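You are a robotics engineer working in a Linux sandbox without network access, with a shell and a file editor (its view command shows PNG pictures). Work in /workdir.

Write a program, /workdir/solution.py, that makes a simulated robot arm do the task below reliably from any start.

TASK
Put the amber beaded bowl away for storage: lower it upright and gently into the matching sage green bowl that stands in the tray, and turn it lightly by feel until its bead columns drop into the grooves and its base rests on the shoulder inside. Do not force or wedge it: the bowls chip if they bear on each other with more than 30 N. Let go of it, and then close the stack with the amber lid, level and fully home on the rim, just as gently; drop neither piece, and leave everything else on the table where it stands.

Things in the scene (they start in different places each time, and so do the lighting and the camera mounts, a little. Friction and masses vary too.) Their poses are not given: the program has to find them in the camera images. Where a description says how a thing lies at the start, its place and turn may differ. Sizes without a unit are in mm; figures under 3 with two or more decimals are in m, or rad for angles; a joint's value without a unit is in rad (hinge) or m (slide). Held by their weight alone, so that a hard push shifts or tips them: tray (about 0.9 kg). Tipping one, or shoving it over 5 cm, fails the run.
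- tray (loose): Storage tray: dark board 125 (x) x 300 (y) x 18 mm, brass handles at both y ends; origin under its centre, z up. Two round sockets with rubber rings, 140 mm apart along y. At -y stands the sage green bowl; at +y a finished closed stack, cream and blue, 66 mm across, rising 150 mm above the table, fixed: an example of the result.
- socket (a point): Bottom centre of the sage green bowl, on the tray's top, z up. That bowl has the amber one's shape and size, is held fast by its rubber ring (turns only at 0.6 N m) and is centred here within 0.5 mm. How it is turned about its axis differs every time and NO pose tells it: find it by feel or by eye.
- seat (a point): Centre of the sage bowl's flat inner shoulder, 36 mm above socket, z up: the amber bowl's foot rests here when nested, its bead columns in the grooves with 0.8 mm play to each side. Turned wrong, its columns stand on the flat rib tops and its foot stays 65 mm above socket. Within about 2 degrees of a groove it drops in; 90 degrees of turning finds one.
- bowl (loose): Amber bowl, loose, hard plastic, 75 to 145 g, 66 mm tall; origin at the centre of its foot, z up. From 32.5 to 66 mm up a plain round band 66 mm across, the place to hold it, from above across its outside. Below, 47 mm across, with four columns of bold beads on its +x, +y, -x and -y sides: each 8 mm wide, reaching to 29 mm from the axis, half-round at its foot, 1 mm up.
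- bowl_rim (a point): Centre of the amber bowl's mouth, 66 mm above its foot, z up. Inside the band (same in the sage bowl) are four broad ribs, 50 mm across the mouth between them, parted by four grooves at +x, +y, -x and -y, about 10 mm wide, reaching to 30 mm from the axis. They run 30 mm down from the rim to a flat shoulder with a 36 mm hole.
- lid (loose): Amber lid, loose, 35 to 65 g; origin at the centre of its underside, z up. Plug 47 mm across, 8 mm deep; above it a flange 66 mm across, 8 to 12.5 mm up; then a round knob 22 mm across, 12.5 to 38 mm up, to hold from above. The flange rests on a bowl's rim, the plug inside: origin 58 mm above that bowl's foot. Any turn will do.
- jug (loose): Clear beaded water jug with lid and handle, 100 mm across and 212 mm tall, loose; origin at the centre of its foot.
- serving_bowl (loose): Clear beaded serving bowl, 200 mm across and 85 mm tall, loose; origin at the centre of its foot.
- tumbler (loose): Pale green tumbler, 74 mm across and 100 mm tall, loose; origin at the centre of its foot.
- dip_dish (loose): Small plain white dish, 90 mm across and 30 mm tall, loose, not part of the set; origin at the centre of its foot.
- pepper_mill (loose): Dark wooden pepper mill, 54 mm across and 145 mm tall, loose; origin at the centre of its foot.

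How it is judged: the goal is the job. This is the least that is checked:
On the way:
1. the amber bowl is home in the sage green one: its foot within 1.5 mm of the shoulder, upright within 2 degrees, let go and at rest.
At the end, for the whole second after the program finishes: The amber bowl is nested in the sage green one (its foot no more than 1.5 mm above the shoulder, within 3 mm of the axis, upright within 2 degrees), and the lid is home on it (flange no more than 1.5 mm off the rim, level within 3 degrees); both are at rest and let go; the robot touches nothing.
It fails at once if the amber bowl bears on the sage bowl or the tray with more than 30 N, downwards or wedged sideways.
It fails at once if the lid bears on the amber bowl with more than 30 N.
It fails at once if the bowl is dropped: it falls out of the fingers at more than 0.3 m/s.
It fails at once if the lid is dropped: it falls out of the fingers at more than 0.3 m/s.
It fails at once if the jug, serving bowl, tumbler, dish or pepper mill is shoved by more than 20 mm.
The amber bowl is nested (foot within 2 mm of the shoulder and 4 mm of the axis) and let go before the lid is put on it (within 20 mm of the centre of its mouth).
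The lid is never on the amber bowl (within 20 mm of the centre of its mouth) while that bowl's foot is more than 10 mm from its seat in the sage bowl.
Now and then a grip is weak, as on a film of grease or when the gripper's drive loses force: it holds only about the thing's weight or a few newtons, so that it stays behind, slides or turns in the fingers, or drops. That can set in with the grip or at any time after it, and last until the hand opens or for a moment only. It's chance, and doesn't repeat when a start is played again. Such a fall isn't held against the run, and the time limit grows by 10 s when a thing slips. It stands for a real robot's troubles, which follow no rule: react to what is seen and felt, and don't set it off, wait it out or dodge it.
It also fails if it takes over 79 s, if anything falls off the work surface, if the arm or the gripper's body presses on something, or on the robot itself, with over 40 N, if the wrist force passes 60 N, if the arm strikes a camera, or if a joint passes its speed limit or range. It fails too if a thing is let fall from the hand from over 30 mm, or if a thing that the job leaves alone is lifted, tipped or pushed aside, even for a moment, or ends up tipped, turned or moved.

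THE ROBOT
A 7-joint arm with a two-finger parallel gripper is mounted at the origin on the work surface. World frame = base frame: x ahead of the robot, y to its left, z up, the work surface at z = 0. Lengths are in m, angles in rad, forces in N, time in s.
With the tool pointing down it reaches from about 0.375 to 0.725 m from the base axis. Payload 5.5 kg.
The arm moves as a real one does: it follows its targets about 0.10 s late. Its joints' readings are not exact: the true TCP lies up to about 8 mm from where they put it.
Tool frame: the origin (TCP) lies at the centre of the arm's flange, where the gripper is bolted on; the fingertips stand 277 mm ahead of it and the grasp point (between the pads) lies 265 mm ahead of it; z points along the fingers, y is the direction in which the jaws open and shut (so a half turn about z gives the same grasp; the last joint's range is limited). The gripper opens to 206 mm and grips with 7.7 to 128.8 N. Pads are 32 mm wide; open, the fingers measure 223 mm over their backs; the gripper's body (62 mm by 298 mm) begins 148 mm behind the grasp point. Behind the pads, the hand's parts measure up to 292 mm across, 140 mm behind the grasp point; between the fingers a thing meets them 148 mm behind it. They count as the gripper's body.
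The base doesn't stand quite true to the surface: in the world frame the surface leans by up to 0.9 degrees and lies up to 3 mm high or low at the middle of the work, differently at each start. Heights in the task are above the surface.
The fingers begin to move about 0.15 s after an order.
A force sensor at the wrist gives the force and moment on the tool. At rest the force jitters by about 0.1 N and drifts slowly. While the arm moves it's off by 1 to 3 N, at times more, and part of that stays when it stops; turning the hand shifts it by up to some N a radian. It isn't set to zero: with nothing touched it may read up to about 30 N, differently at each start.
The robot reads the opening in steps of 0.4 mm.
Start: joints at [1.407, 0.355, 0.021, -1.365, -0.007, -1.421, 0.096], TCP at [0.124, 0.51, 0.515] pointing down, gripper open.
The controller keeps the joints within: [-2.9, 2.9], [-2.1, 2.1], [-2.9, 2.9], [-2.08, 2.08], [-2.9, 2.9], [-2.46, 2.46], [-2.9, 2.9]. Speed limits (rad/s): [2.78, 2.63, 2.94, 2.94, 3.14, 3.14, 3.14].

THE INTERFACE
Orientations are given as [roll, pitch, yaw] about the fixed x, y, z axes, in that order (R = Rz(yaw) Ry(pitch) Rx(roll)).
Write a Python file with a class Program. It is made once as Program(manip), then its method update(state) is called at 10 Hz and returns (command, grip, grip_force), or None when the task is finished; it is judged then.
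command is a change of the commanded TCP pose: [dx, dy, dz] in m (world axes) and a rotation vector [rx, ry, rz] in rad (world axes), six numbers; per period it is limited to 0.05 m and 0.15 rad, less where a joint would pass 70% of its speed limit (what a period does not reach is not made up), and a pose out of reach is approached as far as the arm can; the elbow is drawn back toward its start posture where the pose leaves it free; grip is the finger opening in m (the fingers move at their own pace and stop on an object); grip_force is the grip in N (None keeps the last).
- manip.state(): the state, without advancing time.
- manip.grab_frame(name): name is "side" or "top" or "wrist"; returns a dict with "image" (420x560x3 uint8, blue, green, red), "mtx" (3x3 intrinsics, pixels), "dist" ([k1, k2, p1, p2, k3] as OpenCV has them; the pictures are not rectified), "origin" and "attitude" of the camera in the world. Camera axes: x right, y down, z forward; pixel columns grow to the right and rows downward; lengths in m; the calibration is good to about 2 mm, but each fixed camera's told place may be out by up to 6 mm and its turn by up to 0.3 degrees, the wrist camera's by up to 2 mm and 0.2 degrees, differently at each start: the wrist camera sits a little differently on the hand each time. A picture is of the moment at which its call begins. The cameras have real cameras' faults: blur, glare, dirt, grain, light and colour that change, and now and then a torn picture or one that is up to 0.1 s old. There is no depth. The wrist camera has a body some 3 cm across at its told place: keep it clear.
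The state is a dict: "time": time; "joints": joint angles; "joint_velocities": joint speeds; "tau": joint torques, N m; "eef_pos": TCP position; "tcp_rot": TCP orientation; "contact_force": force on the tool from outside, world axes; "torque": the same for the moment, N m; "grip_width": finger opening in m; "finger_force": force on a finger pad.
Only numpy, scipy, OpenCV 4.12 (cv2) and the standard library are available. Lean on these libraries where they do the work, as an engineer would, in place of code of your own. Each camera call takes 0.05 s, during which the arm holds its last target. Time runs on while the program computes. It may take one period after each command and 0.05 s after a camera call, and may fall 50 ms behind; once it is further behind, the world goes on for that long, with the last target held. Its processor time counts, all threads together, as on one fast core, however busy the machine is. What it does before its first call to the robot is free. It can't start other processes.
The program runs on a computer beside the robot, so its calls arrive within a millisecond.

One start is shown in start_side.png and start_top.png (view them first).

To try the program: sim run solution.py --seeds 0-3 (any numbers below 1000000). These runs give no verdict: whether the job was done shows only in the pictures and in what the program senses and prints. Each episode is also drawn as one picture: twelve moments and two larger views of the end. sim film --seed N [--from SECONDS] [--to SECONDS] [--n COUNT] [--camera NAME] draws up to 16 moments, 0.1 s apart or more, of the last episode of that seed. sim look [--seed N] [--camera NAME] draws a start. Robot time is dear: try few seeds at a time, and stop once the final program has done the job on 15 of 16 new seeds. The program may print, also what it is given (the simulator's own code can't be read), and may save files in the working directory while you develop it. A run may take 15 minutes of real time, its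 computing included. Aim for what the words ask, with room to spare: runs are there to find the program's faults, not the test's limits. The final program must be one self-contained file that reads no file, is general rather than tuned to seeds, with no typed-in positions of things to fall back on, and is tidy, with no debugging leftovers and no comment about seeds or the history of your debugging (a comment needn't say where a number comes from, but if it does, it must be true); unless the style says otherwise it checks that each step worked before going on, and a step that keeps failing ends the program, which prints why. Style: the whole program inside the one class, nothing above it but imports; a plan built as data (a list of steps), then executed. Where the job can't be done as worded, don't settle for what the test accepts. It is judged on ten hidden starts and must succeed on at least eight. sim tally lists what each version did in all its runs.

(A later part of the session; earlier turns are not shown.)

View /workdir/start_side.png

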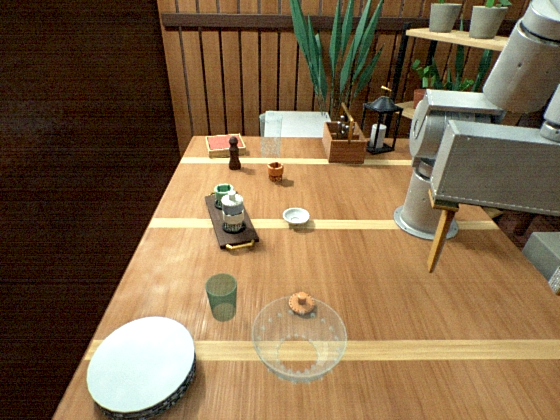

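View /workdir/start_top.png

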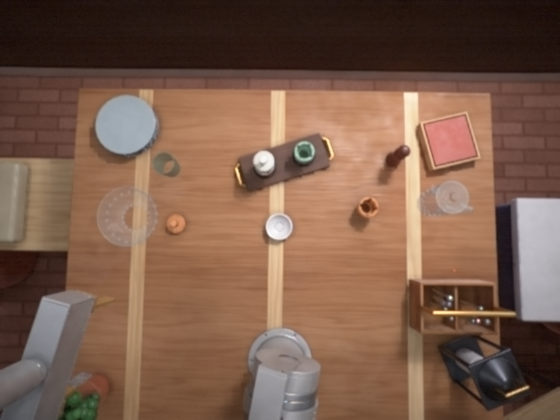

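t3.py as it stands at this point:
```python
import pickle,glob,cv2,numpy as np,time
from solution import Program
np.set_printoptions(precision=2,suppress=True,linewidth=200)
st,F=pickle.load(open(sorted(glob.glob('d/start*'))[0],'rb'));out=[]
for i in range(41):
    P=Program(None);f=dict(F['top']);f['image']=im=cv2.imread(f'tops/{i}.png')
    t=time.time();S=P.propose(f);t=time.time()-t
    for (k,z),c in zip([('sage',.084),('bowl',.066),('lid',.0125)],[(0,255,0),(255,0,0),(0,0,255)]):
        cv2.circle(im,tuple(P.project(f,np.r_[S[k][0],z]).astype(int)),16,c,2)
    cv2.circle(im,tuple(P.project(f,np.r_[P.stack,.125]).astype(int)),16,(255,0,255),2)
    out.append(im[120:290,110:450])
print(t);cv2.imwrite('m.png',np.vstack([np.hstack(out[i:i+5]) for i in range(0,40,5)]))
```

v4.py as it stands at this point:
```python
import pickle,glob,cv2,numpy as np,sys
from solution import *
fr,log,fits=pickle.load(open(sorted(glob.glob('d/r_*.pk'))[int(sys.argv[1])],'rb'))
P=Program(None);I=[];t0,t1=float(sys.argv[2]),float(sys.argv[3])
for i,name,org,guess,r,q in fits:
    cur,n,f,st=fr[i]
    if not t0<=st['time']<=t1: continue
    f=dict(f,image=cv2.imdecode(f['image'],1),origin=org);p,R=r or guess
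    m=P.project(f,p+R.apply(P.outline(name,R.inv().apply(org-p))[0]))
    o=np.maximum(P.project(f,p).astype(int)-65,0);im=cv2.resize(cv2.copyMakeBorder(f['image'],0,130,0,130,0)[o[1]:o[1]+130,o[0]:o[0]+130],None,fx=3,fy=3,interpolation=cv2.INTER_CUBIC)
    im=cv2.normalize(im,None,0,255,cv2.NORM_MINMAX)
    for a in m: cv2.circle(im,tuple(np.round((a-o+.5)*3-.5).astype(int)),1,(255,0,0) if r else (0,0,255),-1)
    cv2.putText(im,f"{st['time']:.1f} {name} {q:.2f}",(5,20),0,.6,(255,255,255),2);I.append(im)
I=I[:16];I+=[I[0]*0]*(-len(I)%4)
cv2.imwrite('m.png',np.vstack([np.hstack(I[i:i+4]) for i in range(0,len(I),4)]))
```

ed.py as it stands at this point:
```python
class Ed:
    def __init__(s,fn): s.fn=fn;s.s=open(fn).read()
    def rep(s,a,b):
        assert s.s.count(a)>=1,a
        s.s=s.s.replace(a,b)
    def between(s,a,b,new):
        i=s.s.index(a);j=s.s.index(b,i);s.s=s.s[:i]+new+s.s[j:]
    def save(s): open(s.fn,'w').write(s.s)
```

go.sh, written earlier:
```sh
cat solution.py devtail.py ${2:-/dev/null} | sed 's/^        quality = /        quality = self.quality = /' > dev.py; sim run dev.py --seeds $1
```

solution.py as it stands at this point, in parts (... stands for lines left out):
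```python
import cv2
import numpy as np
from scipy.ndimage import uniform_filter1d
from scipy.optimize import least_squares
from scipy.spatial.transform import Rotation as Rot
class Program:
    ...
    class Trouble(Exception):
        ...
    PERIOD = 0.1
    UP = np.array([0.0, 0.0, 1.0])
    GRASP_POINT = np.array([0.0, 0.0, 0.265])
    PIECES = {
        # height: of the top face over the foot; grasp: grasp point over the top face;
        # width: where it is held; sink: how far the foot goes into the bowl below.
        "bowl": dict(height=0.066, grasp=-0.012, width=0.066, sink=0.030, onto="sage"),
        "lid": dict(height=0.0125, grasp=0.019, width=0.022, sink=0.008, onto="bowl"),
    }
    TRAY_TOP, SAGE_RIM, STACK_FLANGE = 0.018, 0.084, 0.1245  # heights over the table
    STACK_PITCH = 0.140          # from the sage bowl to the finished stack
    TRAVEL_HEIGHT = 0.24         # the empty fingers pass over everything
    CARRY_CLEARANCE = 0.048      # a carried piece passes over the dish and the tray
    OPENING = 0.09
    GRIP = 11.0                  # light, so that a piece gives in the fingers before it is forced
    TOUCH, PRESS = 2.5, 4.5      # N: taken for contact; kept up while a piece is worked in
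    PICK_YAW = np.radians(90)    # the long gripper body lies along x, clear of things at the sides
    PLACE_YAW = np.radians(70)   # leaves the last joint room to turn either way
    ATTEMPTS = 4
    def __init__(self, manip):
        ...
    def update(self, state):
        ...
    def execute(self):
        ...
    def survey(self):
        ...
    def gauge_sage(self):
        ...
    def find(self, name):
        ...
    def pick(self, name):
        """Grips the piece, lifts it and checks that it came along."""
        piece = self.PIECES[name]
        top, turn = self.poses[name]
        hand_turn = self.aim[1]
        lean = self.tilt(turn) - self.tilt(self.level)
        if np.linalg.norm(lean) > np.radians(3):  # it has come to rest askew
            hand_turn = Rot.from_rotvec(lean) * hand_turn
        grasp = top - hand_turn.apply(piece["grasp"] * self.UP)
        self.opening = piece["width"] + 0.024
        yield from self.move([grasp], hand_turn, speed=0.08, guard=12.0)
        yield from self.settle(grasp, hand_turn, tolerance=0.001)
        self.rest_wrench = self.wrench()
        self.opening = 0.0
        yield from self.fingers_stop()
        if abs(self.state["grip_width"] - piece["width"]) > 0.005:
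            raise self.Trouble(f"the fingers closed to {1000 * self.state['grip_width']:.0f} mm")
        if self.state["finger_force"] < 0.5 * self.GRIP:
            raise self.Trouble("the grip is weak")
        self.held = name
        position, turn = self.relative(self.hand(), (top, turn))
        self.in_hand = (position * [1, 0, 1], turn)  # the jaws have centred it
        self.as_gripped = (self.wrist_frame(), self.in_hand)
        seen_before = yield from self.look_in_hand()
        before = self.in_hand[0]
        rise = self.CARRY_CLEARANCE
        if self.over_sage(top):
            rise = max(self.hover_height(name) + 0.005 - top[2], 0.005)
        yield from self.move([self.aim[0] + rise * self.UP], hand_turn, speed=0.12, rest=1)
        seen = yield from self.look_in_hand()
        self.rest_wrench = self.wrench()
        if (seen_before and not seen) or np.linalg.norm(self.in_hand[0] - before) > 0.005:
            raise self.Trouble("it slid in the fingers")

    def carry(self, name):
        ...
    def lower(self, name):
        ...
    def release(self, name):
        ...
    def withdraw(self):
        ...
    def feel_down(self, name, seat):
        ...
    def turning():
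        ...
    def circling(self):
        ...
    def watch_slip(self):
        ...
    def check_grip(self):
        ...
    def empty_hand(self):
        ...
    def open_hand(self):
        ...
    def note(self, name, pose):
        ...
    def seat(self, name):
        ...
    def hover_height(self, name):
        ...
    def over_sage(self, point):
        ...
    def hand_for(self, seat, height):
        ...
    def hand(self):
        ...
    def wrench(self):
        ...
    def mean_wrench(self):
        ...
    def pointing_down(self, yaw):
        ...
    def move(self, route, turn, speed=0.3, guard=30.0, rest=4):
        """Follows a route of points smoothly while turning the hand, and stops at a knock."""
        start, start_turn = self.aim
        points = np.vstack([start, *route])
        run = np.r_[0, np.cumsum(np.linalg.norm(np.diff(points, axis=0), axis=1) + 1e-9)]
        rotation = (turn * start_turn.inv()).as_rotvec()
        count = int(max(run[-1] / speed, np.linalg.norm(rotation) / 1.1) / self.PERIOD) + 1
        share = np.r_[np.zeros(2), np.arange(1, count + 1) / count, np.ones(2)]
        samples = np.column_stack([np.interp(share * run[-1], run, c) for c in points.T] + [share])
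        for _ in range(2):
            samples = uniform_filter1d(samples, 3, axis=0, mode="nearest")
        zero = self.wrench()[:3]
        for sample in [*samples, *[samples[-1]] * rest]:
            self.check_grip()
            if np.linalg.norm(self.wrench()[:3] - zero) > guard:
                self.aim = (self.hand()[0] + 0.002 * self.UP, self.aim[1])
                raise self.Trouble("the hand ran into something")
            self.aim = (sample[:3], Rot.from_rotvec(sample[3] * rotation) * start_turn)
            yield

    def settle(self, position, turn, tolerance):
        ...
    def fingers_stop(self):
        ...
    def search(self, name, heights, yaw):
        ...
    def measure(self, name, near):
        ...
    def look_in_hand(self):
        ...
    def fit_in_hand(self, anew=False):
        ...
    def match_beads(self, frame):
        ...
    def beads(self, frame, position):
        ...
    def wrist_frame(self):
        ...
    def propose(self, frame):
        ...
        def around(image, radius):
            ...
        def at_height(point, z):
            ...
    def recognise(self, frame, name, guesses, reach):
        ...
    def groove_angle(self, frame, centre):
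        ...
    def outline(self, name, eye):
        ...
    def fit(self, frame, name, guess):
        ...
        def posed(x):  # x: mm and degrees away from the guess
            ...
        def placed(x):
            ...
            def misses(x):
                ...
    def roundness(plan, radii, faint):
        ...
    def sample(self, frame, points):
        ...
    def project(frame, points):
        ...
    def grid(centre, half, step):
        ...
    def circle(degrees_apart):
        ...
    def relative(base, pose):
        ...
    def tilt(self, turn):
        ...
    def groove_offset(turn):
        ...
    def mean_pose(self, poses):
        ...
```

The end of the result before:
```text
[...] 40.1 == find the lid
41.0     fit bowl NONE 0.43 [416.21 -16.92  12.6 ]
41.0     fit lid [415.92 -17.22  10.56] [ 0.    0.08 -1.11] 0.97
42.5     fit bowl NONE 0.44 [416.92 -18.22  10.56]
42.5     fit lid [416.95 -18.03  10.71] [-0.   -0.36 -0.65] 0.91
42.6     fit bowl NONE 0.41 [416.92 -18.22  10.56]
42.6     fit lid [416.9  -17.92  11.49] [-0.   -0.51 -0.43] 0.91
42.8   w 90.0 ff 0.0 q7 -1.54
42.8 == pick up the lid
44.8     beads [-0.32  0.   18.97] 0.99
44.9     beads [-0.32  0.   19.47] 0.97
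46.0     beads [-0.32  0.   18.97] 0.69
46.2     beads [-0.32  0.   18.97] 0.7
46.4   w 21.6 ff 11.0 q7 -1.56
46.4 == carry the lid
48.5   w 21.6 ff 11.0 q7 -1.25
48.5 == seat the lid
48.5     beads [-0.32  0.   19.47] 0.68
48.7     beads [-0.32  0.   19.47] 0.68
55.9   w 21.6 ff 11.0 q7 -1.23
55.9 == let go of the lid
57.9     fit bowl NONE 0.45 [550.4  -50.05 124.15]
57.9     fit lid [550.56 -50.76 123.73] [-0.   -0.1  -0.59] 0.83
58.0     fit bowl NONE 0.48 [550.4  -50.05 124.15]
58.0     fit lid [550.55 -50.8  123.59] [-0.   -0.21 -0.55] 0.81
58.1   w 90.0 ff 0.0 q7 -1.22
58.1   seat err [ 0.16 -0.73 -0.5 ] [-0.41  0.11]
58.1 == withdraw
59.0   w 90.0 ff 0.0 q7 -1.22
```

```bash
cd /workdir; sed -n '420,$p' solution.py; grep -n -i -E "dbg|seed|debug" solution.py; awk 'length>120' solution.py; python3 -m pyflakes solution.py 2>&1 | head; python3 t3.py
```

```bash
cd /workdir; sim run solution.py --seeds 100-107
```

```text
    # ----------------------------------------------------------------------------- looking

    def search(self, name, heights, yaw):
        """Looks down from travel height at one likely place after another."""
        tried = []
        for spot in list(self.spots[name]):
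            if any(np.linalg.norm(spot - other) < 0.05 for other in tried):
                continue
            tried.append(spot)
            here = self.aim[0]
            route = [np.r_[here[:2], max(here[2], self.TRAVEL_HEIGHT)], np.r_[spot, self.TRAVEL_HEIGHT]]
            yield from self.move(route, self.pointing_down(yaw), speed=0.4, rest=2)
            if np.linalg.norm(self.hand()[0] - self.aim[0]) > 0.02:  # the controller cut the move short
                self.aim = self.sent = self.hand()
            for _ in range(2):
                frame = self.wrist_frame()
                guesses = [np.r_[spot, z] for z in heights]
                pose = self.recognise(frame, name, guesses, 0.04 if len(heights) == 1 else 0.11)
                if pose is not None:
                    return pose
                yield
        raise self.Trouble("it is not to be seen standing upright")

    def measure(self, name, near):
        """The pose of a resting thing, from pictures that agree."""
        poses = []
        for _ in range(7):
            pose = self.recognise(self.wrist_frame(), name, [near], 0.015)
            yield
            if pose is not None:
                for other in poses:
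                    if np.linalg.norm((other[0] - pose[0]) * [1, 1, 0.4]) < 0.0006:
                        return self.mean_pose([other, pose])
                poses.append(pose)
        raise self.Trouble("no steady view of it")

    def look_in_hand(self):
        """Updates the held piece's pose; returns whether two pictures agreed on it."""
        poses = []
        for attempt in range(6):
            self.check_grip()
            pose = self.fit_in_hand(anew=attempt > 0 and not poses)
            yield
            if pose is not None:
                poses = [other for other in poses if np.linalg.norm(other[0] - pose[0]) < 0.0015] + [pose]
                if len(poses) == 2:
                    self.in_hand = self.mean_pose(poses)
                    return True
        return False

    def fit_in_hand(self, anew=False):
        """The held piece's pose in the hand's frame, from one picture; None if it is not clear."""
        frame = self.wrist_frame()
        if self.held == "lid":
            return self.match_beads(frame)
        hand, hand_turn = frame["hand"]
        guess = (hand + hand_turn.apply(self.in_hand[0]), hand_turn * self.in_hand[1])
        if anew:
            pose = self.recognise(frame, "bowl", [guess[0] - d * self.UP for d in (0, 0.008, 0.016)], 0.01)
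        else:
            pose = self.fit(frame, "bowl", guess)
        return None if pose is None else self.relative(frame["hand"], pose)

    def match_beads(self, frame):
        """The fingers hide the lid's outline, so its slide is read from the beads that still show."""
        first, (position, turn) = self.as_gripped
        reference = self.beads(first, position)
        slides = np.arange(-0.008, 0.02, 0.0005)
        match = [reference @ self.beads(frame, position + slide * self.UP) for slide in slides]
        return (position + slides[np.argmax(match)] * self.UP, turn) if max(match) > 0.5 else None

    def beads(self, frame, position):
        """The shading of the beads before and behind the knob, for a lid at `position` in the hand."""
        hand, hand_turn = frame["hand"]
        radii = np.arange(0.0245, 0.032, 0.0005)[:, None, None]
        patches = []
        for arc in (np.r_[-36:37], np.r_[167:194]):
            points = hand + (position + radii * self.circle(1)[arc]) @ hand_turn.as_matrix().T
            shade = self.sample(frame, points).sum(axis=2)
            shade = (shade - uniform_filter1d(shade, 19, axis=1)).ravel()
            patches.append(shade / (np.linalg.norm(shade) + 1e-6))
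        return np.concatenate(patches) / np.sqrt(2)

    def wrist_frame(self):
        """A wrist picture without its hot pixels, placed where the camera really is."""
        self.state = self.manip.state()
        hand = self.hand()
        frame = self.manip.grab_frame("wrist")
        image = frame["image"]
        median = cv2.medianBlur(image, 3)
        image = np.where(cv2.absdiff(image, median) > 40, median, image)
        image = cv2.GaussianBlur(np.sqrt(image.astype(np.float32) + 4), (0, 0), 0.7)
        return dict(frame, image=image, hand=hand, origin=frame["origin"] - hand[1].apply(self.camera_shift))

    # ------------------------------------------------------------------------------ vision

    def propose(self, frame):
        """Ranks the round, piece-sized spots within reach by how much they look like each thing."""
        step, level = 0.003, 0.04
        points = self.grid(np.array([0.5, 0.0, level]), 0.6, step)
        plan = self.sample(frame, points)
        small = cv2.resize(plan, None, fx=0.25, fy=0.25, interpolation=cv2.INTER_AREA)
        table = cv2.resize(cv2.medianBlur(small, 31), plan.shape[:2])
        plan = np.log(cv2.GaussianBlur(plan.astype(np.float32), (0, 0), 1.0) + 8)
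        blue, green, red = cv2.split(plan - np.log(table.astype(np.float32) + 8))

        def around(image, radius):
            shifts = np.round(self.circle(30)[:, :2] * radius / step).astype(int)
            return np.median([np.roll(image, s, (0, 1)) for s in shifts], axis=0)

        edge = self.roundness(plan, [0.033 / step], 0.02)
        rim = around(green, 0.027)
        hollow = rim - cv2.GaussianBlur(green, (0, 0), 2)
        glassy = np.maximum(around(blue - red, 0.065), 0)
        amber = 1.6 * edge + 4 * np.minimum(around(red - blue, 0.022), 0.08) - 3 * glassy
        amber += 2 * np.minimum(around(red, 0.027) + 0.1, 0)
        scores = {
            "sage": edge + 4 * np.minimum(around(green - red, 0.022), 0.5) + np.minimum(hollow, 0.4),
            "bowl": amber + 2 * np.minimum(hollow, 0.4),
            "lid": amber - 3 * np.maximum(hollow - 0.05, 0),
        }
        heights = {"sage": self.SAGE_RIM, **{k: v["height"] for k, v in self.PIECES.items()}}
        eye = frame["origin"]

        def at_height(point, z):
            return (eye + (point - eye) * (eye[2] - z) / (eye[2] - level))[:2]

        reach = np.linalg.norm(points[..., :2], axis=2)
        free = (reach > 0.35) & (reach < 0.78) & (points[..., 0] > 0.2)
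        spots = {}
        for name, score in scores.items():
            spots[name] = []
            left = free.copy()
            for rank in range(3):
                best = points.reshape(-1, 3)[np.where(left, score, -np.inf).argmax()]
                spots[name].append(at_height(best, heights[name]))
                left &= np.linalg.norm(points - best, axis=2) > 0.07
                if rank == 0:
                    free = left.copy()

        # The finished stack is the pale disc along the dark board, on the +y side of the sage bowl.
        ways = self.circle(3)[10:51]
        board = [np.r_[spots["sage"][0], self.TRAY_TOP] + ahead * ways + aside * np.cross(ways, self.UP)
                 for ahead in np.arange(0, 0.21, 0.02) for aside in (-0.05, 0.05)]
        lids = np.r_[spots["sage"][0], self.STACK_FLANGE] + self.STACK_PITCH * ways
        dark = self.sample(frame, np.array(board))[..., 2].mean(axis=0)
        pale = self.sample(frame, lids + 0.02 * self.circle(30)[:, None])[..., 0].mean(axis=0)
        self.stack = lids[uniform_filter1d(0.5 * pale - dark, 5).argmax(), :2]
        return spots

    def recognise(self, frame, name, guesses, reach):
        """Finds a thing within reach of one of the guessed positions; None if it is not there."""
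        found = []
        for guess in guesses:
            points = self.grid(guess, reach + 0.036, 0.001)
            plan = cv2.GaussianBlur(self.sample(frame, points), (0, 0), 0.7)
            score = self.roundness(plan, [33] if name == "lid" else [25, 33], 0.12)
            tint = cv2.blur(plan[..., 2] - plan[..., 1], (45, 45))
            score[(tint > 0) if name == "sage" else (tint < 0)] = -1
            if guess[2] > self.SAGE_RIM:
                score[np.linalg.norm(points[..., :2] - self.stack, axis=2) < 0.05] = -1
            score, points = score[36:-36, 36:-36], points[36:-36, 36:-36]
            found.append((score.max(), points.reshape(-1, 3)[score.argmax()]))
        for score, centre in sorted(found, key=lambda item: -item[0]):
            if score < 0.3:
                break
            pose = self.fit(frame, "bowl", (centre, Rot.from_euler("z", self.groove_angle(frame, centre))))
            if name == "lid":  # a bowl's rim would pass for the lid's flange
                pose = None if pose else self.fit(frame, "lid", (centre, Rot.identity()))
            if pose is not None:
                return pose
        return None

    def groove_angle(self, frame, centre):
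        """The turn at which the rim has four dark gaps."""
        rings = centre + self.circle(1) * np.array([0.0265, 0.0275, 0.0285])[:, None, None]
        shade = self.sample(frame, rings).mean(axis=(0, 2)).reshape(4, 90).mean(axis=0)
        return np.radians((uniform_filter1d(shade, 19, mode="wrap") - uniform_filter1d(shade, 41, mode="wrap")).argmin())

    def outline(self, name, eye):
        """Points and normals of the edges seen from `eye`, and which are bright on the normal's side."""
        n = self.circle(4)
        near = n @ eye > 0.033
        if name == "lid":
            knob = n[n @ eye < 0][::2]
            points = np.vstack([0.0329 * n - np.outer(near, 0.0045 * self.UP), 0.011 * knob + 0.0255 * self.UP])
            return points, np.vstack([n, knob]), np.zeros(len(points), bool)
        ribs = n[np.abs(n[:, :2]).min(axis=1) > 0.27]
        floor = n[n @ eye < 0]
        parts = [(0.033 * n - np.outer(near, 0.0335 * self.UP), n),
                 (0.0254 * ribs, ribs),
                 (0.018 * floor - 0.063 * self.UP, floor)]
        for groove in range(0, 360, 90):
            for side in (-1, 1):
                out, across = Rot.from_euler("z", groove + 11 * side, degrees=True).apply([[1, 0, 0], [0, side, 0]])
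                parts.append((np.outer([0.026, 0.027, 0.028, 0.029], out), np.tile(across, (4, 1))))
            back = Rot.from_euler("z", groove + np.array([-6, 0, 6]), degrees=True).apply([1, 0, 0])
            parts.append((0.030 * back, back))
        points, normals = (np.vstack(column) for column in zip(*parts))
        return points, normals, np.arange(len(points)) >= len(n)

    def fit(self, frame, name, guess):
        """Refines a pose by pulling the outline onto the picture's edges; None if they do not match."""
        centre, turn = guess
        points, normals, signed = self.outline(name, turn.inv().apply(frame["origin"] - centre))

        def posed(x):  # x: mm and degrees away from the guess
            return centre + 0.001 * x[:3], Rot.from_rotvec(x[3:], degrees=True) * turn

        def placed(x):
            position, rotation = posed(x)
            return position + rotation.apply(points)

        x = np.zeros(6)
        stiffness = np.array([0, 0, 0, 0.1, 0.1, 9 if name == "lid" else 0.01])
        across = 0.001 * turn.apply(normals)
        along = np.cross(across, turn.apply(self.UP))
        for span in (2.5, 1.5, 1.0):
            edge = placed(x)
            offsets = np.arange(-span - 0.2, span + 0.21, 0.1)
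            line = edge[:, None] + across[:, None] * offsets[:, None]
            profile = sum(self.sample(frame, line + k * along[:, None]) for k in (-0.4, 0.4)) / 2
            slope = (profile[:, 4:] - profile[:, :-4]) / 0.4
            slope = np.where(signed[:, None], slope.sum(axis=2) / np.sqrt(3), np.linalg.norm(slope, axis=2))
            best, strength = slope.argmax(axis=1), slope.max(axis=1)
            weight = ((best > 0) & (best < slope.shape[1] - 1)) * np.clip(strength / 0.5, 0, 1)
            seen = self.project(frame, edge + across * offsets[best + 2, None])
            tangent = self.project(frame, edge + along) - self.project(frame, edge)
            normal = tangent[:, ::-1] * [-1, 1] / np.linalg.norm(tangent, axis=1, keepdims=True)

            def misses(x):
                return ((self.project(frame, placed(x)) - seen) * normal).sum(axis=1)

            x = least_squares(lambda x: np.r_[0.4 * np.arcsinh(weight * misses(x) / 0.4), stiffness * x], x, max_nfev=6).x
        matched = (weight > 0.2) & (np.abs(misses(x)) < 0.7)
        quality = np.mean(matched if name == "lid" else matched[signed])
        if quality < 0.6:
            return None
        position, rotation = posed(x)
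        if name != "lid":
            rotation = Rot.from_rotvec(-frame["hand"][1].apply(self.camera_lean)) * rotation
        return position, rotation

    @staticmethod
    def roundness(plan, radii, faint):
        """How well the edges round each pixel follow circles of these radii, from -1 to 1."""
        gx, gy = (cv2.Sobel(plan, -1, d, 1 - d, scale=1 / 8) for d in (1, 0))
        xx, yy, xy = (gx * gx).sum(axis=2), (gy * gy).sum(axis=2), (gx * gy).sum(axis=2)
        norm = xx + yy + faint ** 2
        size = int(max(radii)) + 3
        y, x = np.mgrid[-size:size + 1, -size:size + 1]
        ring = sum(np.exp(-(np.hypot(x, y) - r) ** 2) for r in radii)
        kernel = ring / ring.sum() * np.exp(2j * np.arctan2(y, x))
        return cv2.filter2D((xx - yy) / norm, -1, kernel.real) + cv2.filter2D(2 * xy / norm, -1, kernel.imag)

    def sample(self, frame, points):
        """The picture's colours at a two-dimensional array of world points."""
        pixels = self.project(frame, points).astype(np.float32)
        return cv2.remap(frame["image"], pixels, None, cv2.INTER_CUBIC, borderMode=cv2.BORDER_REPLICATE)

    @staticmethod
    def project(frame, points):
        """As cv2.projectPoints, without the Jacobian that makes it too slow for whole maps."""
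        local = (points - frame["origin"]) @ Rot.from_euler("xyz", frame["attitude"]).as_matrix()
        x, y = local[..., 0] / local[..., 2], local[..., 1] / local[..., 2]
        k1, k2, p1, p2, k3 = frame["dist"]
        r = x * x + y * y
        radial = 1 + r * (k1 + r * (k2 + r * k3))
        bent = np.stack([x * radial + 2 * p1 * x * y + p2 * (r + 2 * x * x),
                         y * radial + 2 * p2 * x * y + p1 * (r + 2 * y * y)], axis=-1)
        return bent * np.diag(frame["mtx"])[:2] + frame["mtx"][:2, 2]

    # ---------------------------------------------------------------------------- geometry

    @staticmethod
    def grid(centre, half, step):
        ticks = np.arange(-round(half / step), round(half / step) + 1) * step
        x, y = np.meshgrid(ticks, ticks)
        return centre + np.stack([x, y, np.zeros_like(x)], axis=-1)

    @staticmethod
    def circle(degrees_apart):
        angles = np.radians(np.arange(0, 360, degrees_apart))
        return np.column_stack([np.cos(angles), np.sin(angles), np.zeros_like(angles)])

    @staticmethod
    def relative(base, pose):
        return base[1].inv().apply(pose[0] - base[0]), base[1].inv() * pose[1]

    def tilt(self, turn):
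        """The small rotation vector that leans the vertical onto a thing's axis."""
        return np.cross(self.UP, turn.apply(self.UP))

    @staticmethod
    def groove_offset(turn):
        """A turn about z, less the whole quarter turns that leave a bowl the same."""
        return (turn.as_euler("zyx")[0] + np.pi / 4) % (np.pi / 2) - np.pi / 4

    def mean_pose(self, poses):
        first = poses[0][1]
        turns = []
        for _, turn in poses:
            between = first.inv() * turn
            turns.append(turn * Rot.from_euler("z", self.groove_offset(between) - between.as_euler("zyx")[0]))
        return np.mean([position for position, _ in poses], axis=0), Rot.concatenate(turns).mean()
        return np.radians((uniform_filter1d(shade, 19, mode="wrap") - uniform_filter1d(shade, 41, mode="wrap")).argmin())
            x = least_squares(lambda x: np.r_[0.4 * np.arcsinh(weight * misses(x) / 0.4), stiffness * x], x, max_nfev=6).x
0.2130448818206787
```

```text
seed 100: ran (48.98 s, 0.23 s of it while the program computed)
  peaks (forces smoothed over 0.04 s; joint_speed as a share of its limit): {'wrist_N': 15.21, 'joint_speed': 0.43}
  printed:
    47.7 s: the bowl is nested and the lid is on.
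seed 101: ran (50.93 s, 0.18 s of it while the program computed)
  peaks (forces smoothed over 0.04 s; joint_speed as a share of its limit): {'wrist_N': 13.57, 'joint_speed': 0.49}
  printed:
    49.6 s: the bowl is nested and the lid is on.
seed 102: ran (54.67 s, 0.27 s of it while the program computed)
  peaks (forces smoothed over 0.04 s; joint_speed as a share of its limit): {'wrist_N': 28.31, 'joint_speed': 0.41}
  printed:
    32.8 s: could not pick up the lid: the hand ran into something
    53.4 s: the bowl is nested and the lid is on.
seed 103: ran (56.52 s, 0.27 s of it while the program computed)
  peaks (forces smoothed over 0.04 s; joint_speed as a share of its limit): {'wrist_N': 14.95, 'joint_speed': 0.48}
  printed:
    33.8 s: could not pick up the lid: the grip is weak
    55.2 s: the bowl is nested and the lid is on.
seed 104: ran (49.98 s, 0.18 s of it while the program computed)
  peaks (forces smoothed over 0.04 s; joint_speed as a share of its limit): {'wrist_N': 11.09, 'joint_speed': 0.51}
  printed:
    48.7 s: the bowl is nested and the lid is on.
seed 105: ran (50.17 s, 0.22 s of it while the program computed)
  peaks (forces smoothed over 0.04 s; joint_speed as a share of its limit): {'wrist_N': 18.55, 'joint_speed': 0.51}
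  printed:
    48.9 s: the bowl is nested and the lid is on.
seed 106: ran (50.56 s, 0.21 s of it while the program computed)
  peaks (forces smoothed over 0.04 s; joint_speed as a share of its limit): {'wrist_N': 12.27, 'joint_speed': 0.41}
  printed:
    49.3 s: the bowl is nested and the lid is on.
seed 107: ran (50.88 s, 0.18 s of it while the program computed)
  peaks (forces smoothed over 0.04 s; joint_speed as a share of its limit): {'wrist_N': 13.24, 'joint_speed': 0.46}
  printed:
    49.6 s: the bowl is nested and the lid is on.
seed 100 drawn, picture: /workdir/pics/film_25_100.png
seed 101 drawn, picture: /workdir/pics/film_25_101.png
seed 102 drawn, picture: /workdir/pics/film_25_102.png
seed 103 drawn, picture: /workdir/pics/film_25_103.png
seed 104 drawn, picture: /workdir/pics/film_25_104.png
seed 105 drawn, picture: /workdir/pics/film_25_105.png
seed 106 drawn, picture: /workdir/pics/film_25_106.png
seed 107 drawn, picture: /workdir/pics/film_25_107.png
8 run
```

```bash
cd /workdir; sim film --seed 102 --from 31.5 --to 38.5 --n 12 --camera wrist;  sim film --seed 102 --from 32.5 --to 34.5 --n 4 --camera side; sim film --seed 102 --from 32.5 --to 34.5 --n 4 --camera top
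```

```text
picture: /workdir/pics/part_1_102.png
picture: /workdir/pics/part_2_102.png
picture: /workdir/pics/part_3_102.png
```

View /workdir/pics/part_1_102.png

View /workdir/pics/part_2_102.png

View /workdir/pics/part_3_102.png

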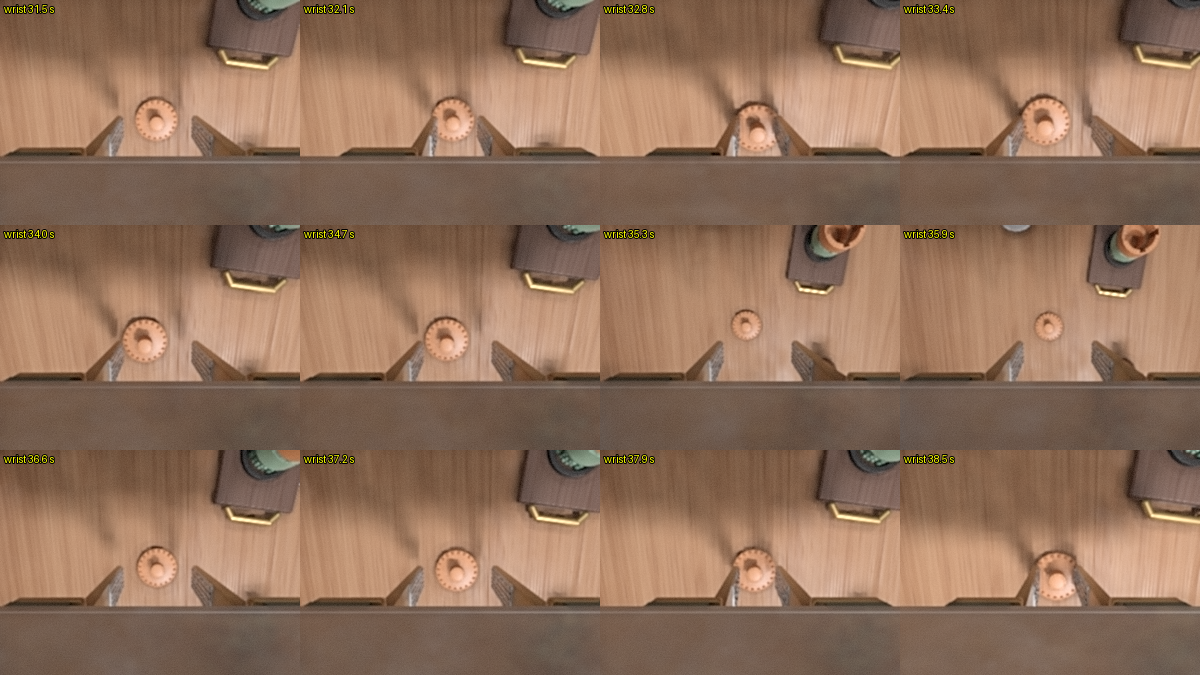

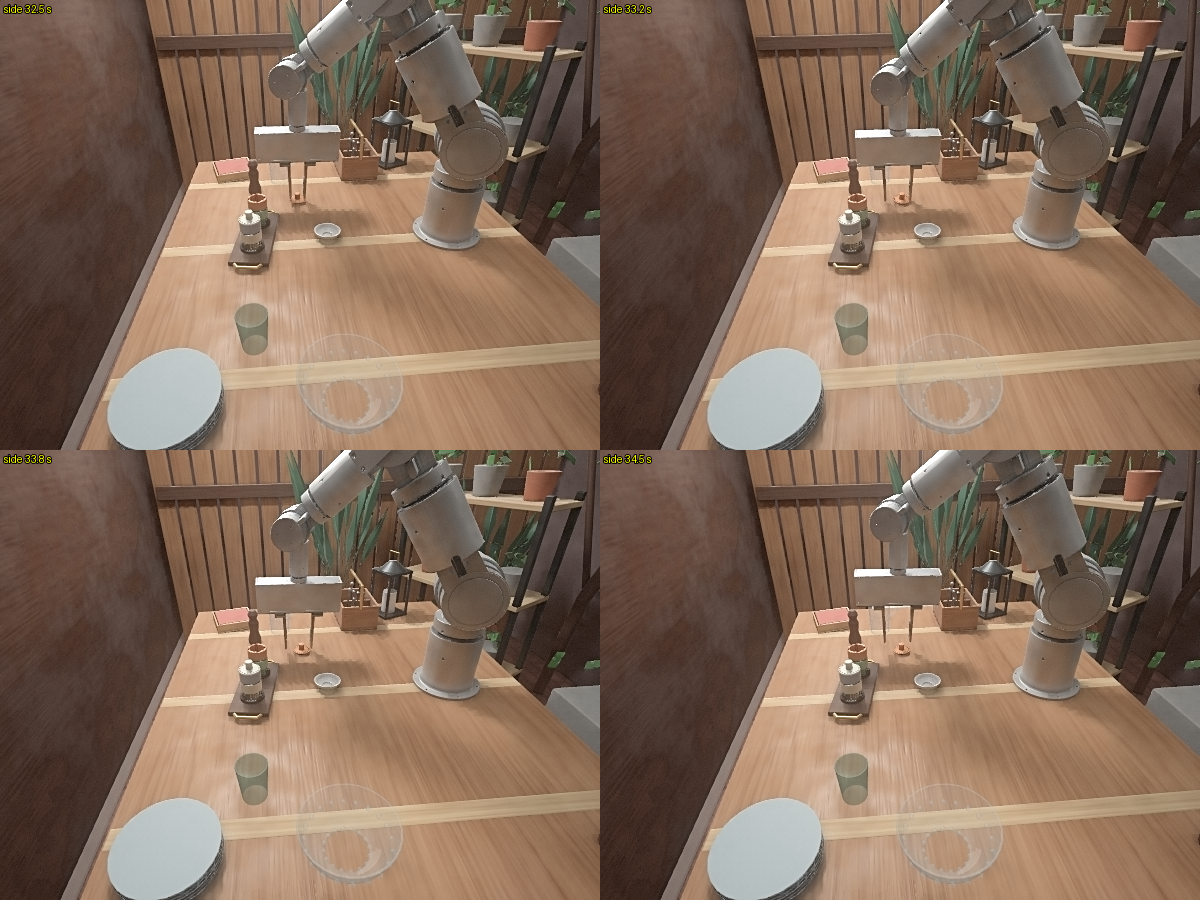

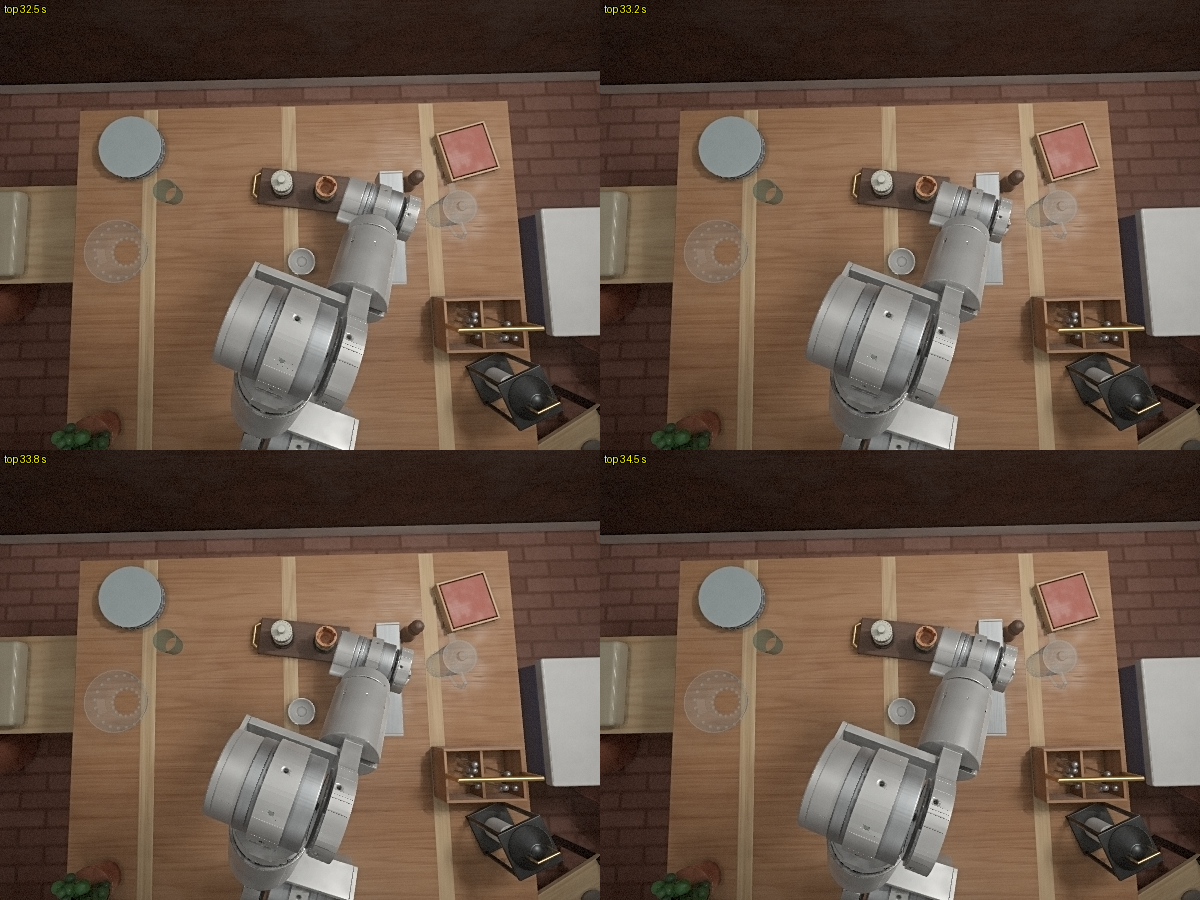

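```bash
cd /workdir; cat > inj4.py <<'E'
Dev=Program
class Program(Dev):
    def carry(s,name):
        if name=='lid':
            s.plan=[];yield from s.empty_hand();return
        yield from super().carry(name)
E
sh go.sh 102 inj4.py;  cat $(ls d/r_*.txt | tail -1) | grep -v -E " e \[|NONE"; python3 v4.py -1 28 33
```

View /workdir/m.png

```text
seed 102: ran (40.49 s, 0.19 s of it while the program computed)
  peaks (forces smoothed over 0.04 s; joint_speed as a share of its limit): {'wrist_N': 14.46, 'joint_speed': 0.41}
  printed:
    bowl end gap 1.2 feel peak side/down [1.47 7.7 ] dur 6.8
    let go of the bowl seat err [ 0.35  0.12 -0.  ] tilt [-0.45  0.44]
    39.2 s: the bowl is nested and the lid is on.
    /workdir/d/r_1799219835423180515
seed 102 drawn, picture: /workdir/pics/film_26_102.png
1 run
0.0 == survey the table
0.4   w 205.7 ff 0.0 q7 0.1
0.4 == gauge the sage bowl
3.0     fit bowl [632.35 -89.49  74.84] [ 9.57 -0.14  0.35] 1.0
4.4     fit bowl [632.35 -90.04  76.61] [ 9.37 -0.18  0.3 ] 0.96
4.5     fit bowl [632.39 -90.17  76.33] [ 9.23 -0.24  0.4 ] 0.95
6.8     fit bowl [632.62 -89.08  75.7 ] [9.22 0.79 0.37] 0.87
6.9     fit bowl [632.57 -88.96  75.85] [9.37 0.59 0.17] 0.85
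7.1   w 90.0 ff 0.0 q7 -0.65
7.1   shift [-0.12 -0.85  0.  ] lean [-0.3  -0.64  0.  ] level [ 0.85  0.28 -0.  ] stack [0.66 0.04]
7.1 == find the bowl
8.9     fit bowl [489.4  205.83  58.01] [37.85  0.74  0.78] 1.0
10.2     fit bowl [489.89 205.79  61.42] [37.89  0.43  0.81] 0.97
10.4     fit bowl [489.99 205.87  61.14] [37.79  0.51  0.75] 0.94
10.5   w 90.0 ff 0.0 q7 -1.08
10.5 == pick up the bowl
12.6     inhand [  0.02  -0.05 -13.06] [-52.17   0.18   0.14] 0.87
12.7     inhand [  0.01  -0.08 -13.03] [-52.13   0.16   0.1 ] 0.84
13.9     inhand [ -0.03  -0.01 -12.89] [-52.09   0.24   0.13] 0.85
14.0     inhand [ -0.06   0.   -12.83] [-52.11   0.17   0.16] 0.85
14.2   w 66.2 ff 11.0 q7 -1.11
14.2 == carry the bowl
17.7   w 66.2 ff 11.0 q7 -1.15
17.7 == nest the bowl
17.7     inhand [  0.14   0.02 -12.96] [-52.23   0.83   0.26] 0.81
17.8     inhand [  0.14  -0.03 -13.  ] [-52.18   0.75   0.2 ] 0.83
26.1   w 66.2 ff 11.0 q7 -1.13
26.1 == let go of the bowl
27.9     fit bowl [633.69 -90.07 112.29] [9.25 0.74 0.45] 0.94
28.0     fit bowl [633.63 -90.16 111.95] [9.25 0.71 0.35] 0.9
28.2   w 90.0 ff 0.0 q7 -1.12
28.2   seat err [ 0.35  0.12 -0.  ] [-0.45  0.44]
28.2 == find the lid
29.7     fit lid [ 487.17 -270.16    0.69] [-0.   -0.05 -1.22] 0.98
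31.1     fit lid [ 487.34 -271.42    1.49] [ 0.    0.13 -0.55] 0.87
31.3     fit lid [ 487.28 -271.19    0.3 ] [-0.02 -0.41 -5.91] 0.79
31.4   w 90.0 ff 0.0 q7 -1.99
31.4 == pick up the lid
33.4     beads [ 1.25  0.   19.47] 1.0
33.5     beads [ 1.25  0.   19.47] 1.0
34.7     beads [ 1.25  0.   19.47] 0.98
34.8     beads [ 1.25  0.   19.47] 0.98
35.0   w 21.6 ff 11.0 q7 -1.94
35.0 == carry the lid
39.2   w 90.0 ff 0.0 q7 -1.94
```

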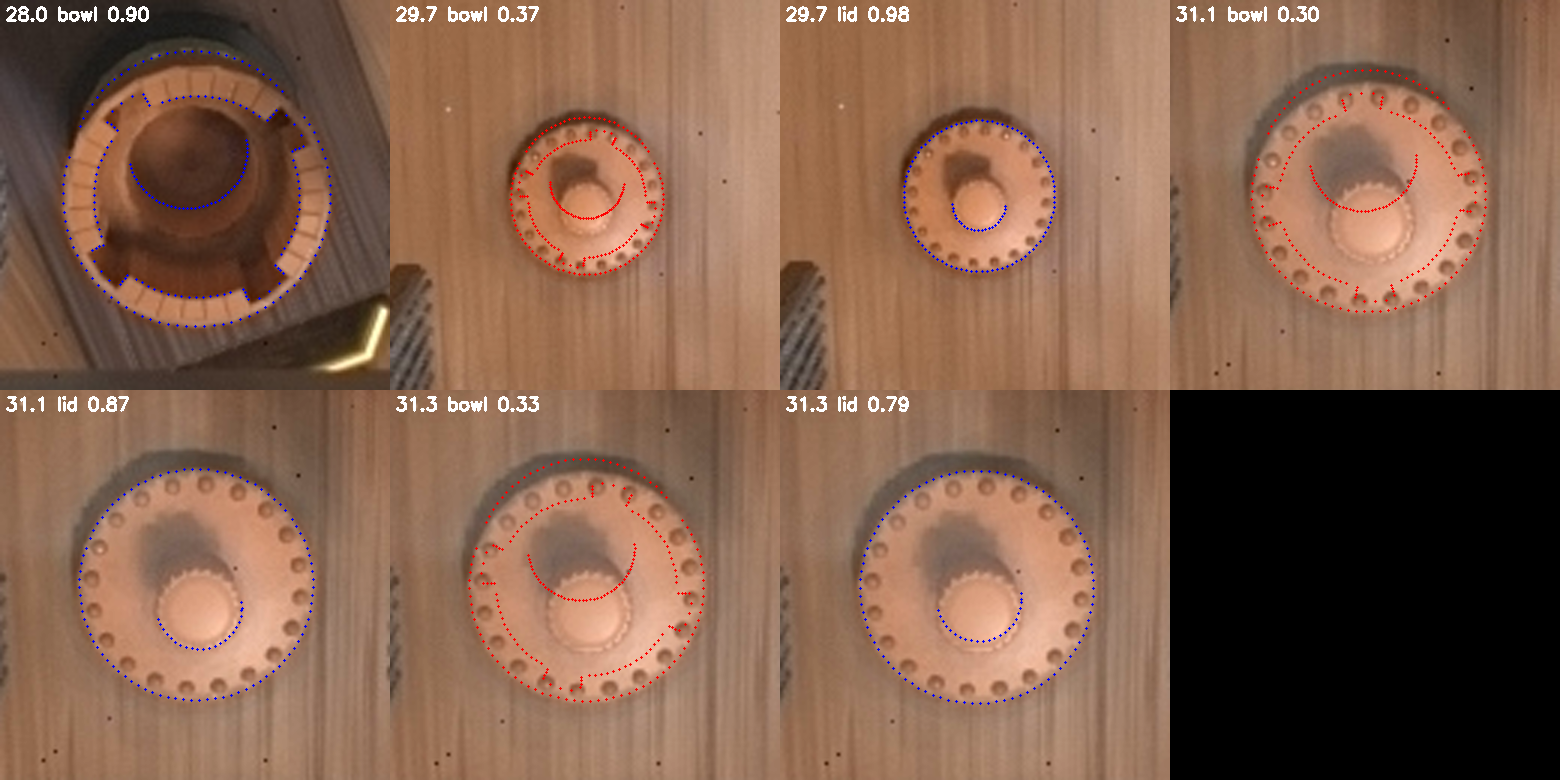

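```bash
cd /workdir; cat > v7.py <<'E'
import pickle,glob,cv2,numpy as np,sys,time
from scipy.spatial.transform import Rotation as Rot
np.set_printoptions(precision=2,suppress=True,linewidth=200)
class M:
    def state(s):return s.st
    def grab_frame(s,n):return s.f
D=[]
for fn in sorted(glob.glob('d/r_*.pk')):
  fr,log,fits=pickle.load(open(fn,'rb'))
  for i,name,org,guess,r,q in fits:
    cur,n,f,st=fr[i]
    if r is None or name!='lid' or st['eef_pos'][2]>.49:continue
    D.append((cur,dict(f,image=cv2.imdecode(f['image'],1)),st,org,guess,r))
print(len(D))
src=open('solution.py').read()
for label,reps in [('base',[]),('full',[("n[n @ eye < 0][::2]","n[::2]")]),('full dense',[("n[n @ eye < 0][::2]","n")]),('full 10.5',[("n[n @ eye < 0][::2]","n[::2]"),("0.011 * knob","0.0105 * knob")]),('full 11.5',[("n[n @ eye < 0][::2]","n[::2]"),("0.011 * knob","0.0115 * knob")]),('half 11.7',[("0.011 * knob","0.0117 * knob")]),('half 10',[("0.011 * knob","0.010 * knob")]),('full 10',[("n[n @ eye < 0][::2]","n[::2]"),("0.011 * knob","0.010 * knob")])]:
  s=src.replace("        quality = ","        quality = self.q = ")
  for a,b in reps:s=s.replace(a,b)
  g={};exec(s,g);m=M();P=g['Program'](m);O=[];rng=np.random.default_rng(0)
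  for cur,f,st,org,guess,r in D:
    m.st=st;m.f=f;F=P.wrist_frame();F['origin']=org
    for k in range(3):
      x=P.fit(F,'lid',(r[0]+rng.uniform(-1,1,3)*[.0007,.0007,.002],Rot.identity()))
      if x: O.append(np.r_[np.degrees(np.linalg.norm(P.tilt(x[1]))),(x[0]-r[0])*1e3,P.q])
  O=np.array(O);print(label,len(O),'tilt',np.percentile(O[:,0],[50,90,100]),'dz',np.percentile(O[:,3],[0,50,100]),'q',O[:,4].min())
E
python3 v7.py
```

```text
54
base 162 tilt [0.77 1.43 6.03] dz [-1.07  0.    1.08] q 0.7610619469026548
full 162 tilt [0.57 0.99 1.64] dz [-0.58  0.    2.03] q 0.7481481481481481
full dense 162 tilt [0.56 0.99 1.67] dz [-1.12  0.01  1.95] q 0.7388888888888889
full 10.5 162 tilt [0.68 1.79 2.42] dz [-0.43  0.67  1.89] q 0.6444444444444445
full 11.5 162 tilt [0.87 1.79 2.31] dz [-2.12 -0.48  2.36] q 0.6444444444444445
half 11.7 162 tilt [1.68 2.4  2.79] dz [-1.4  -0.59  1.29] q 0.6814159292035398
half 10 162 tilt [2.44 3.39 3.95] dz [-0.76  1.15  2.3 ] q 0.7610619469026548
full 10 162 tilt [2.07 2.89 3.96] dz [-1.11  0.57  3.08] q 0.6222222222222222
```

```bash
cd /workdir; python3 - <<'E'
from ed import Ed
e=Ed('solution.py')
e.rep("n[n @ eye < 0][::2]","n[::2]")
e.rep("grasp=0.019","grasp=0.022")
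e.rep("np.radians(3):  # it has come","np.radians(4):  # it has come")
e.rep("hand_turn, speed=0.08, guard=12.0)","hand_turn, speed=0.06, guard=10.0)")
e.rep('''                self.aim = (self.hand()[0] + 0.002 * self.UP, self.aim[1])
''','''                self.aim = (self.hand()[0] + 0.005 * self.UP, self.aim[1])
                yield from range(3)  # time to back off
''')
e.rep('''        return np.radians((uniform_filter1d(shade, 19, mode="wrap") - uniform_filter1d(shade, 41, mode="wrap")).argmin())
''','''        dip = uniform_filter1d(shade, 19, mode="wrap") - uniform_filter1d(shade, 41, mode="wrap")
        return np.radians(dip.argmin())
''')
e.rep('''            x = least_squares(lambda x: np.r_[0.4 * np.arcsinh(weight * misses(x) / 0.4), stiffness * x], x, max_nfev=6).x
''','''            def residuals(x):  # arcsinh plays down edges that belong to something else
                return np.r_[0.4 * np.arcsinh(weight * misses(x) / 0.4), stiffness * x]

            x = least_squares(residuals, x, max_nfev=6).x
''')
e.rep('''        rim = around(green, 0.027)
        hollow = rim - cv2''','''        hollow = around(green, 0.027) - cv2''')
e.rep("                if rank == 0:\n","                if rank == 0:  # the likeliest place of one thing is not offered to the next\n")
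e.rep('''            pose = self.fit(frame, "bowl", (centre, Rot.from_euler("z", self.groove''','''            pose = self.fit(frame, "bowl", (centre, Rot.from_euler("z", self.groove''')
e.rep("        return np.mean([position for position","        return np.mean([position for position")
e.rep("    def mean_pose(self, poses):\n",'    def mean_pose(self, poses):\n        """The mean of poses that may differ by whole quarter turns."""\n')
e.save()
E
sim run solution.py --seeds 200-207 | grep -v drawn
```

```text
seed 200: ran (50.32 s, 0.22 s of it while the program computed)
  peaks (forces smoothed over 0.04 s; joint_speed as a share of its limit): {'wrist_N': 16.39, 'joint_speed': 0.41}
  printed:
    49.0 s: the bowl is nested and the lid is on.
seed 201: ran (51.21 s, 0.21 s of it while the program computed)
  peaks (forces smoothed over 0.04 s; joint_speed as a share of its limit): {'wrist_N': 9.53, 'joint_speed': 0.46}
  printed:
    49.9 s: the bowl is nested and the lid is on.
seed 202: ran (51.06 s, 0.21 s of it while the program computed)
  peaks (forces smoothed over 0.04 s; joint_speed as a share of its limit): {'wrist_N': 9.19, 'joint_speed': 0.49}
  printed:
    49.8 s: the bowl is nested and the lid is on.
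seed 203: ran (50.81 s, 0.21 s of it while the program computed)
  peaks (forces smoothed over 0.04 s; joint_speed as a share of its limit): {'wrist_N': 14.07, 'joint_speed': 0.38}
  printed:
    49.5 s: the bowl is nested and the lid is on.
seed 204: stopped at 38.18 s: the force at the wrist passed 60 N (38.18 s, 0.19 s of it while the program computed)
  peaks (forces smoothed over 0.04 s; joint_speed as a share of its limit): {'wrist_N': 109.25, 'joint_speed': 0.51}
seed 205: ran (49.5 s, 0.2 s of it while the program computed)
  peaks (forces smoothed over 0.04 s; joint_speed as a share of its limit): {'wrist_N': 9.19, 'joint_speed': 0.42}
  printed:
    48.2 s: the bowl is nested and the lid is on.
seed 206: ran (51.1 s, 0.2 s of it while the program computed)
  peaks (forces smoothed over 0.04 s; joint_speed as a share of its limit): {'wrist_N': 13.35, 'joint_speed': 0.5}
  printed:
    49.8 s: the bowl is nested and the lid is on.
seed 207: ran (58.6 s, 0.25 s of it while the program computed)
  peaks (forces smoothed over 0.04 s; joint_speed as a share of its limit): {'wrist_N': 14.25, 'joint_speed': 0.46}
  printed:
    36.8 s: could not pick up the lid: the grip is weak
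    57.3 s: the bowl is nested and the lid is on.
8 run
```

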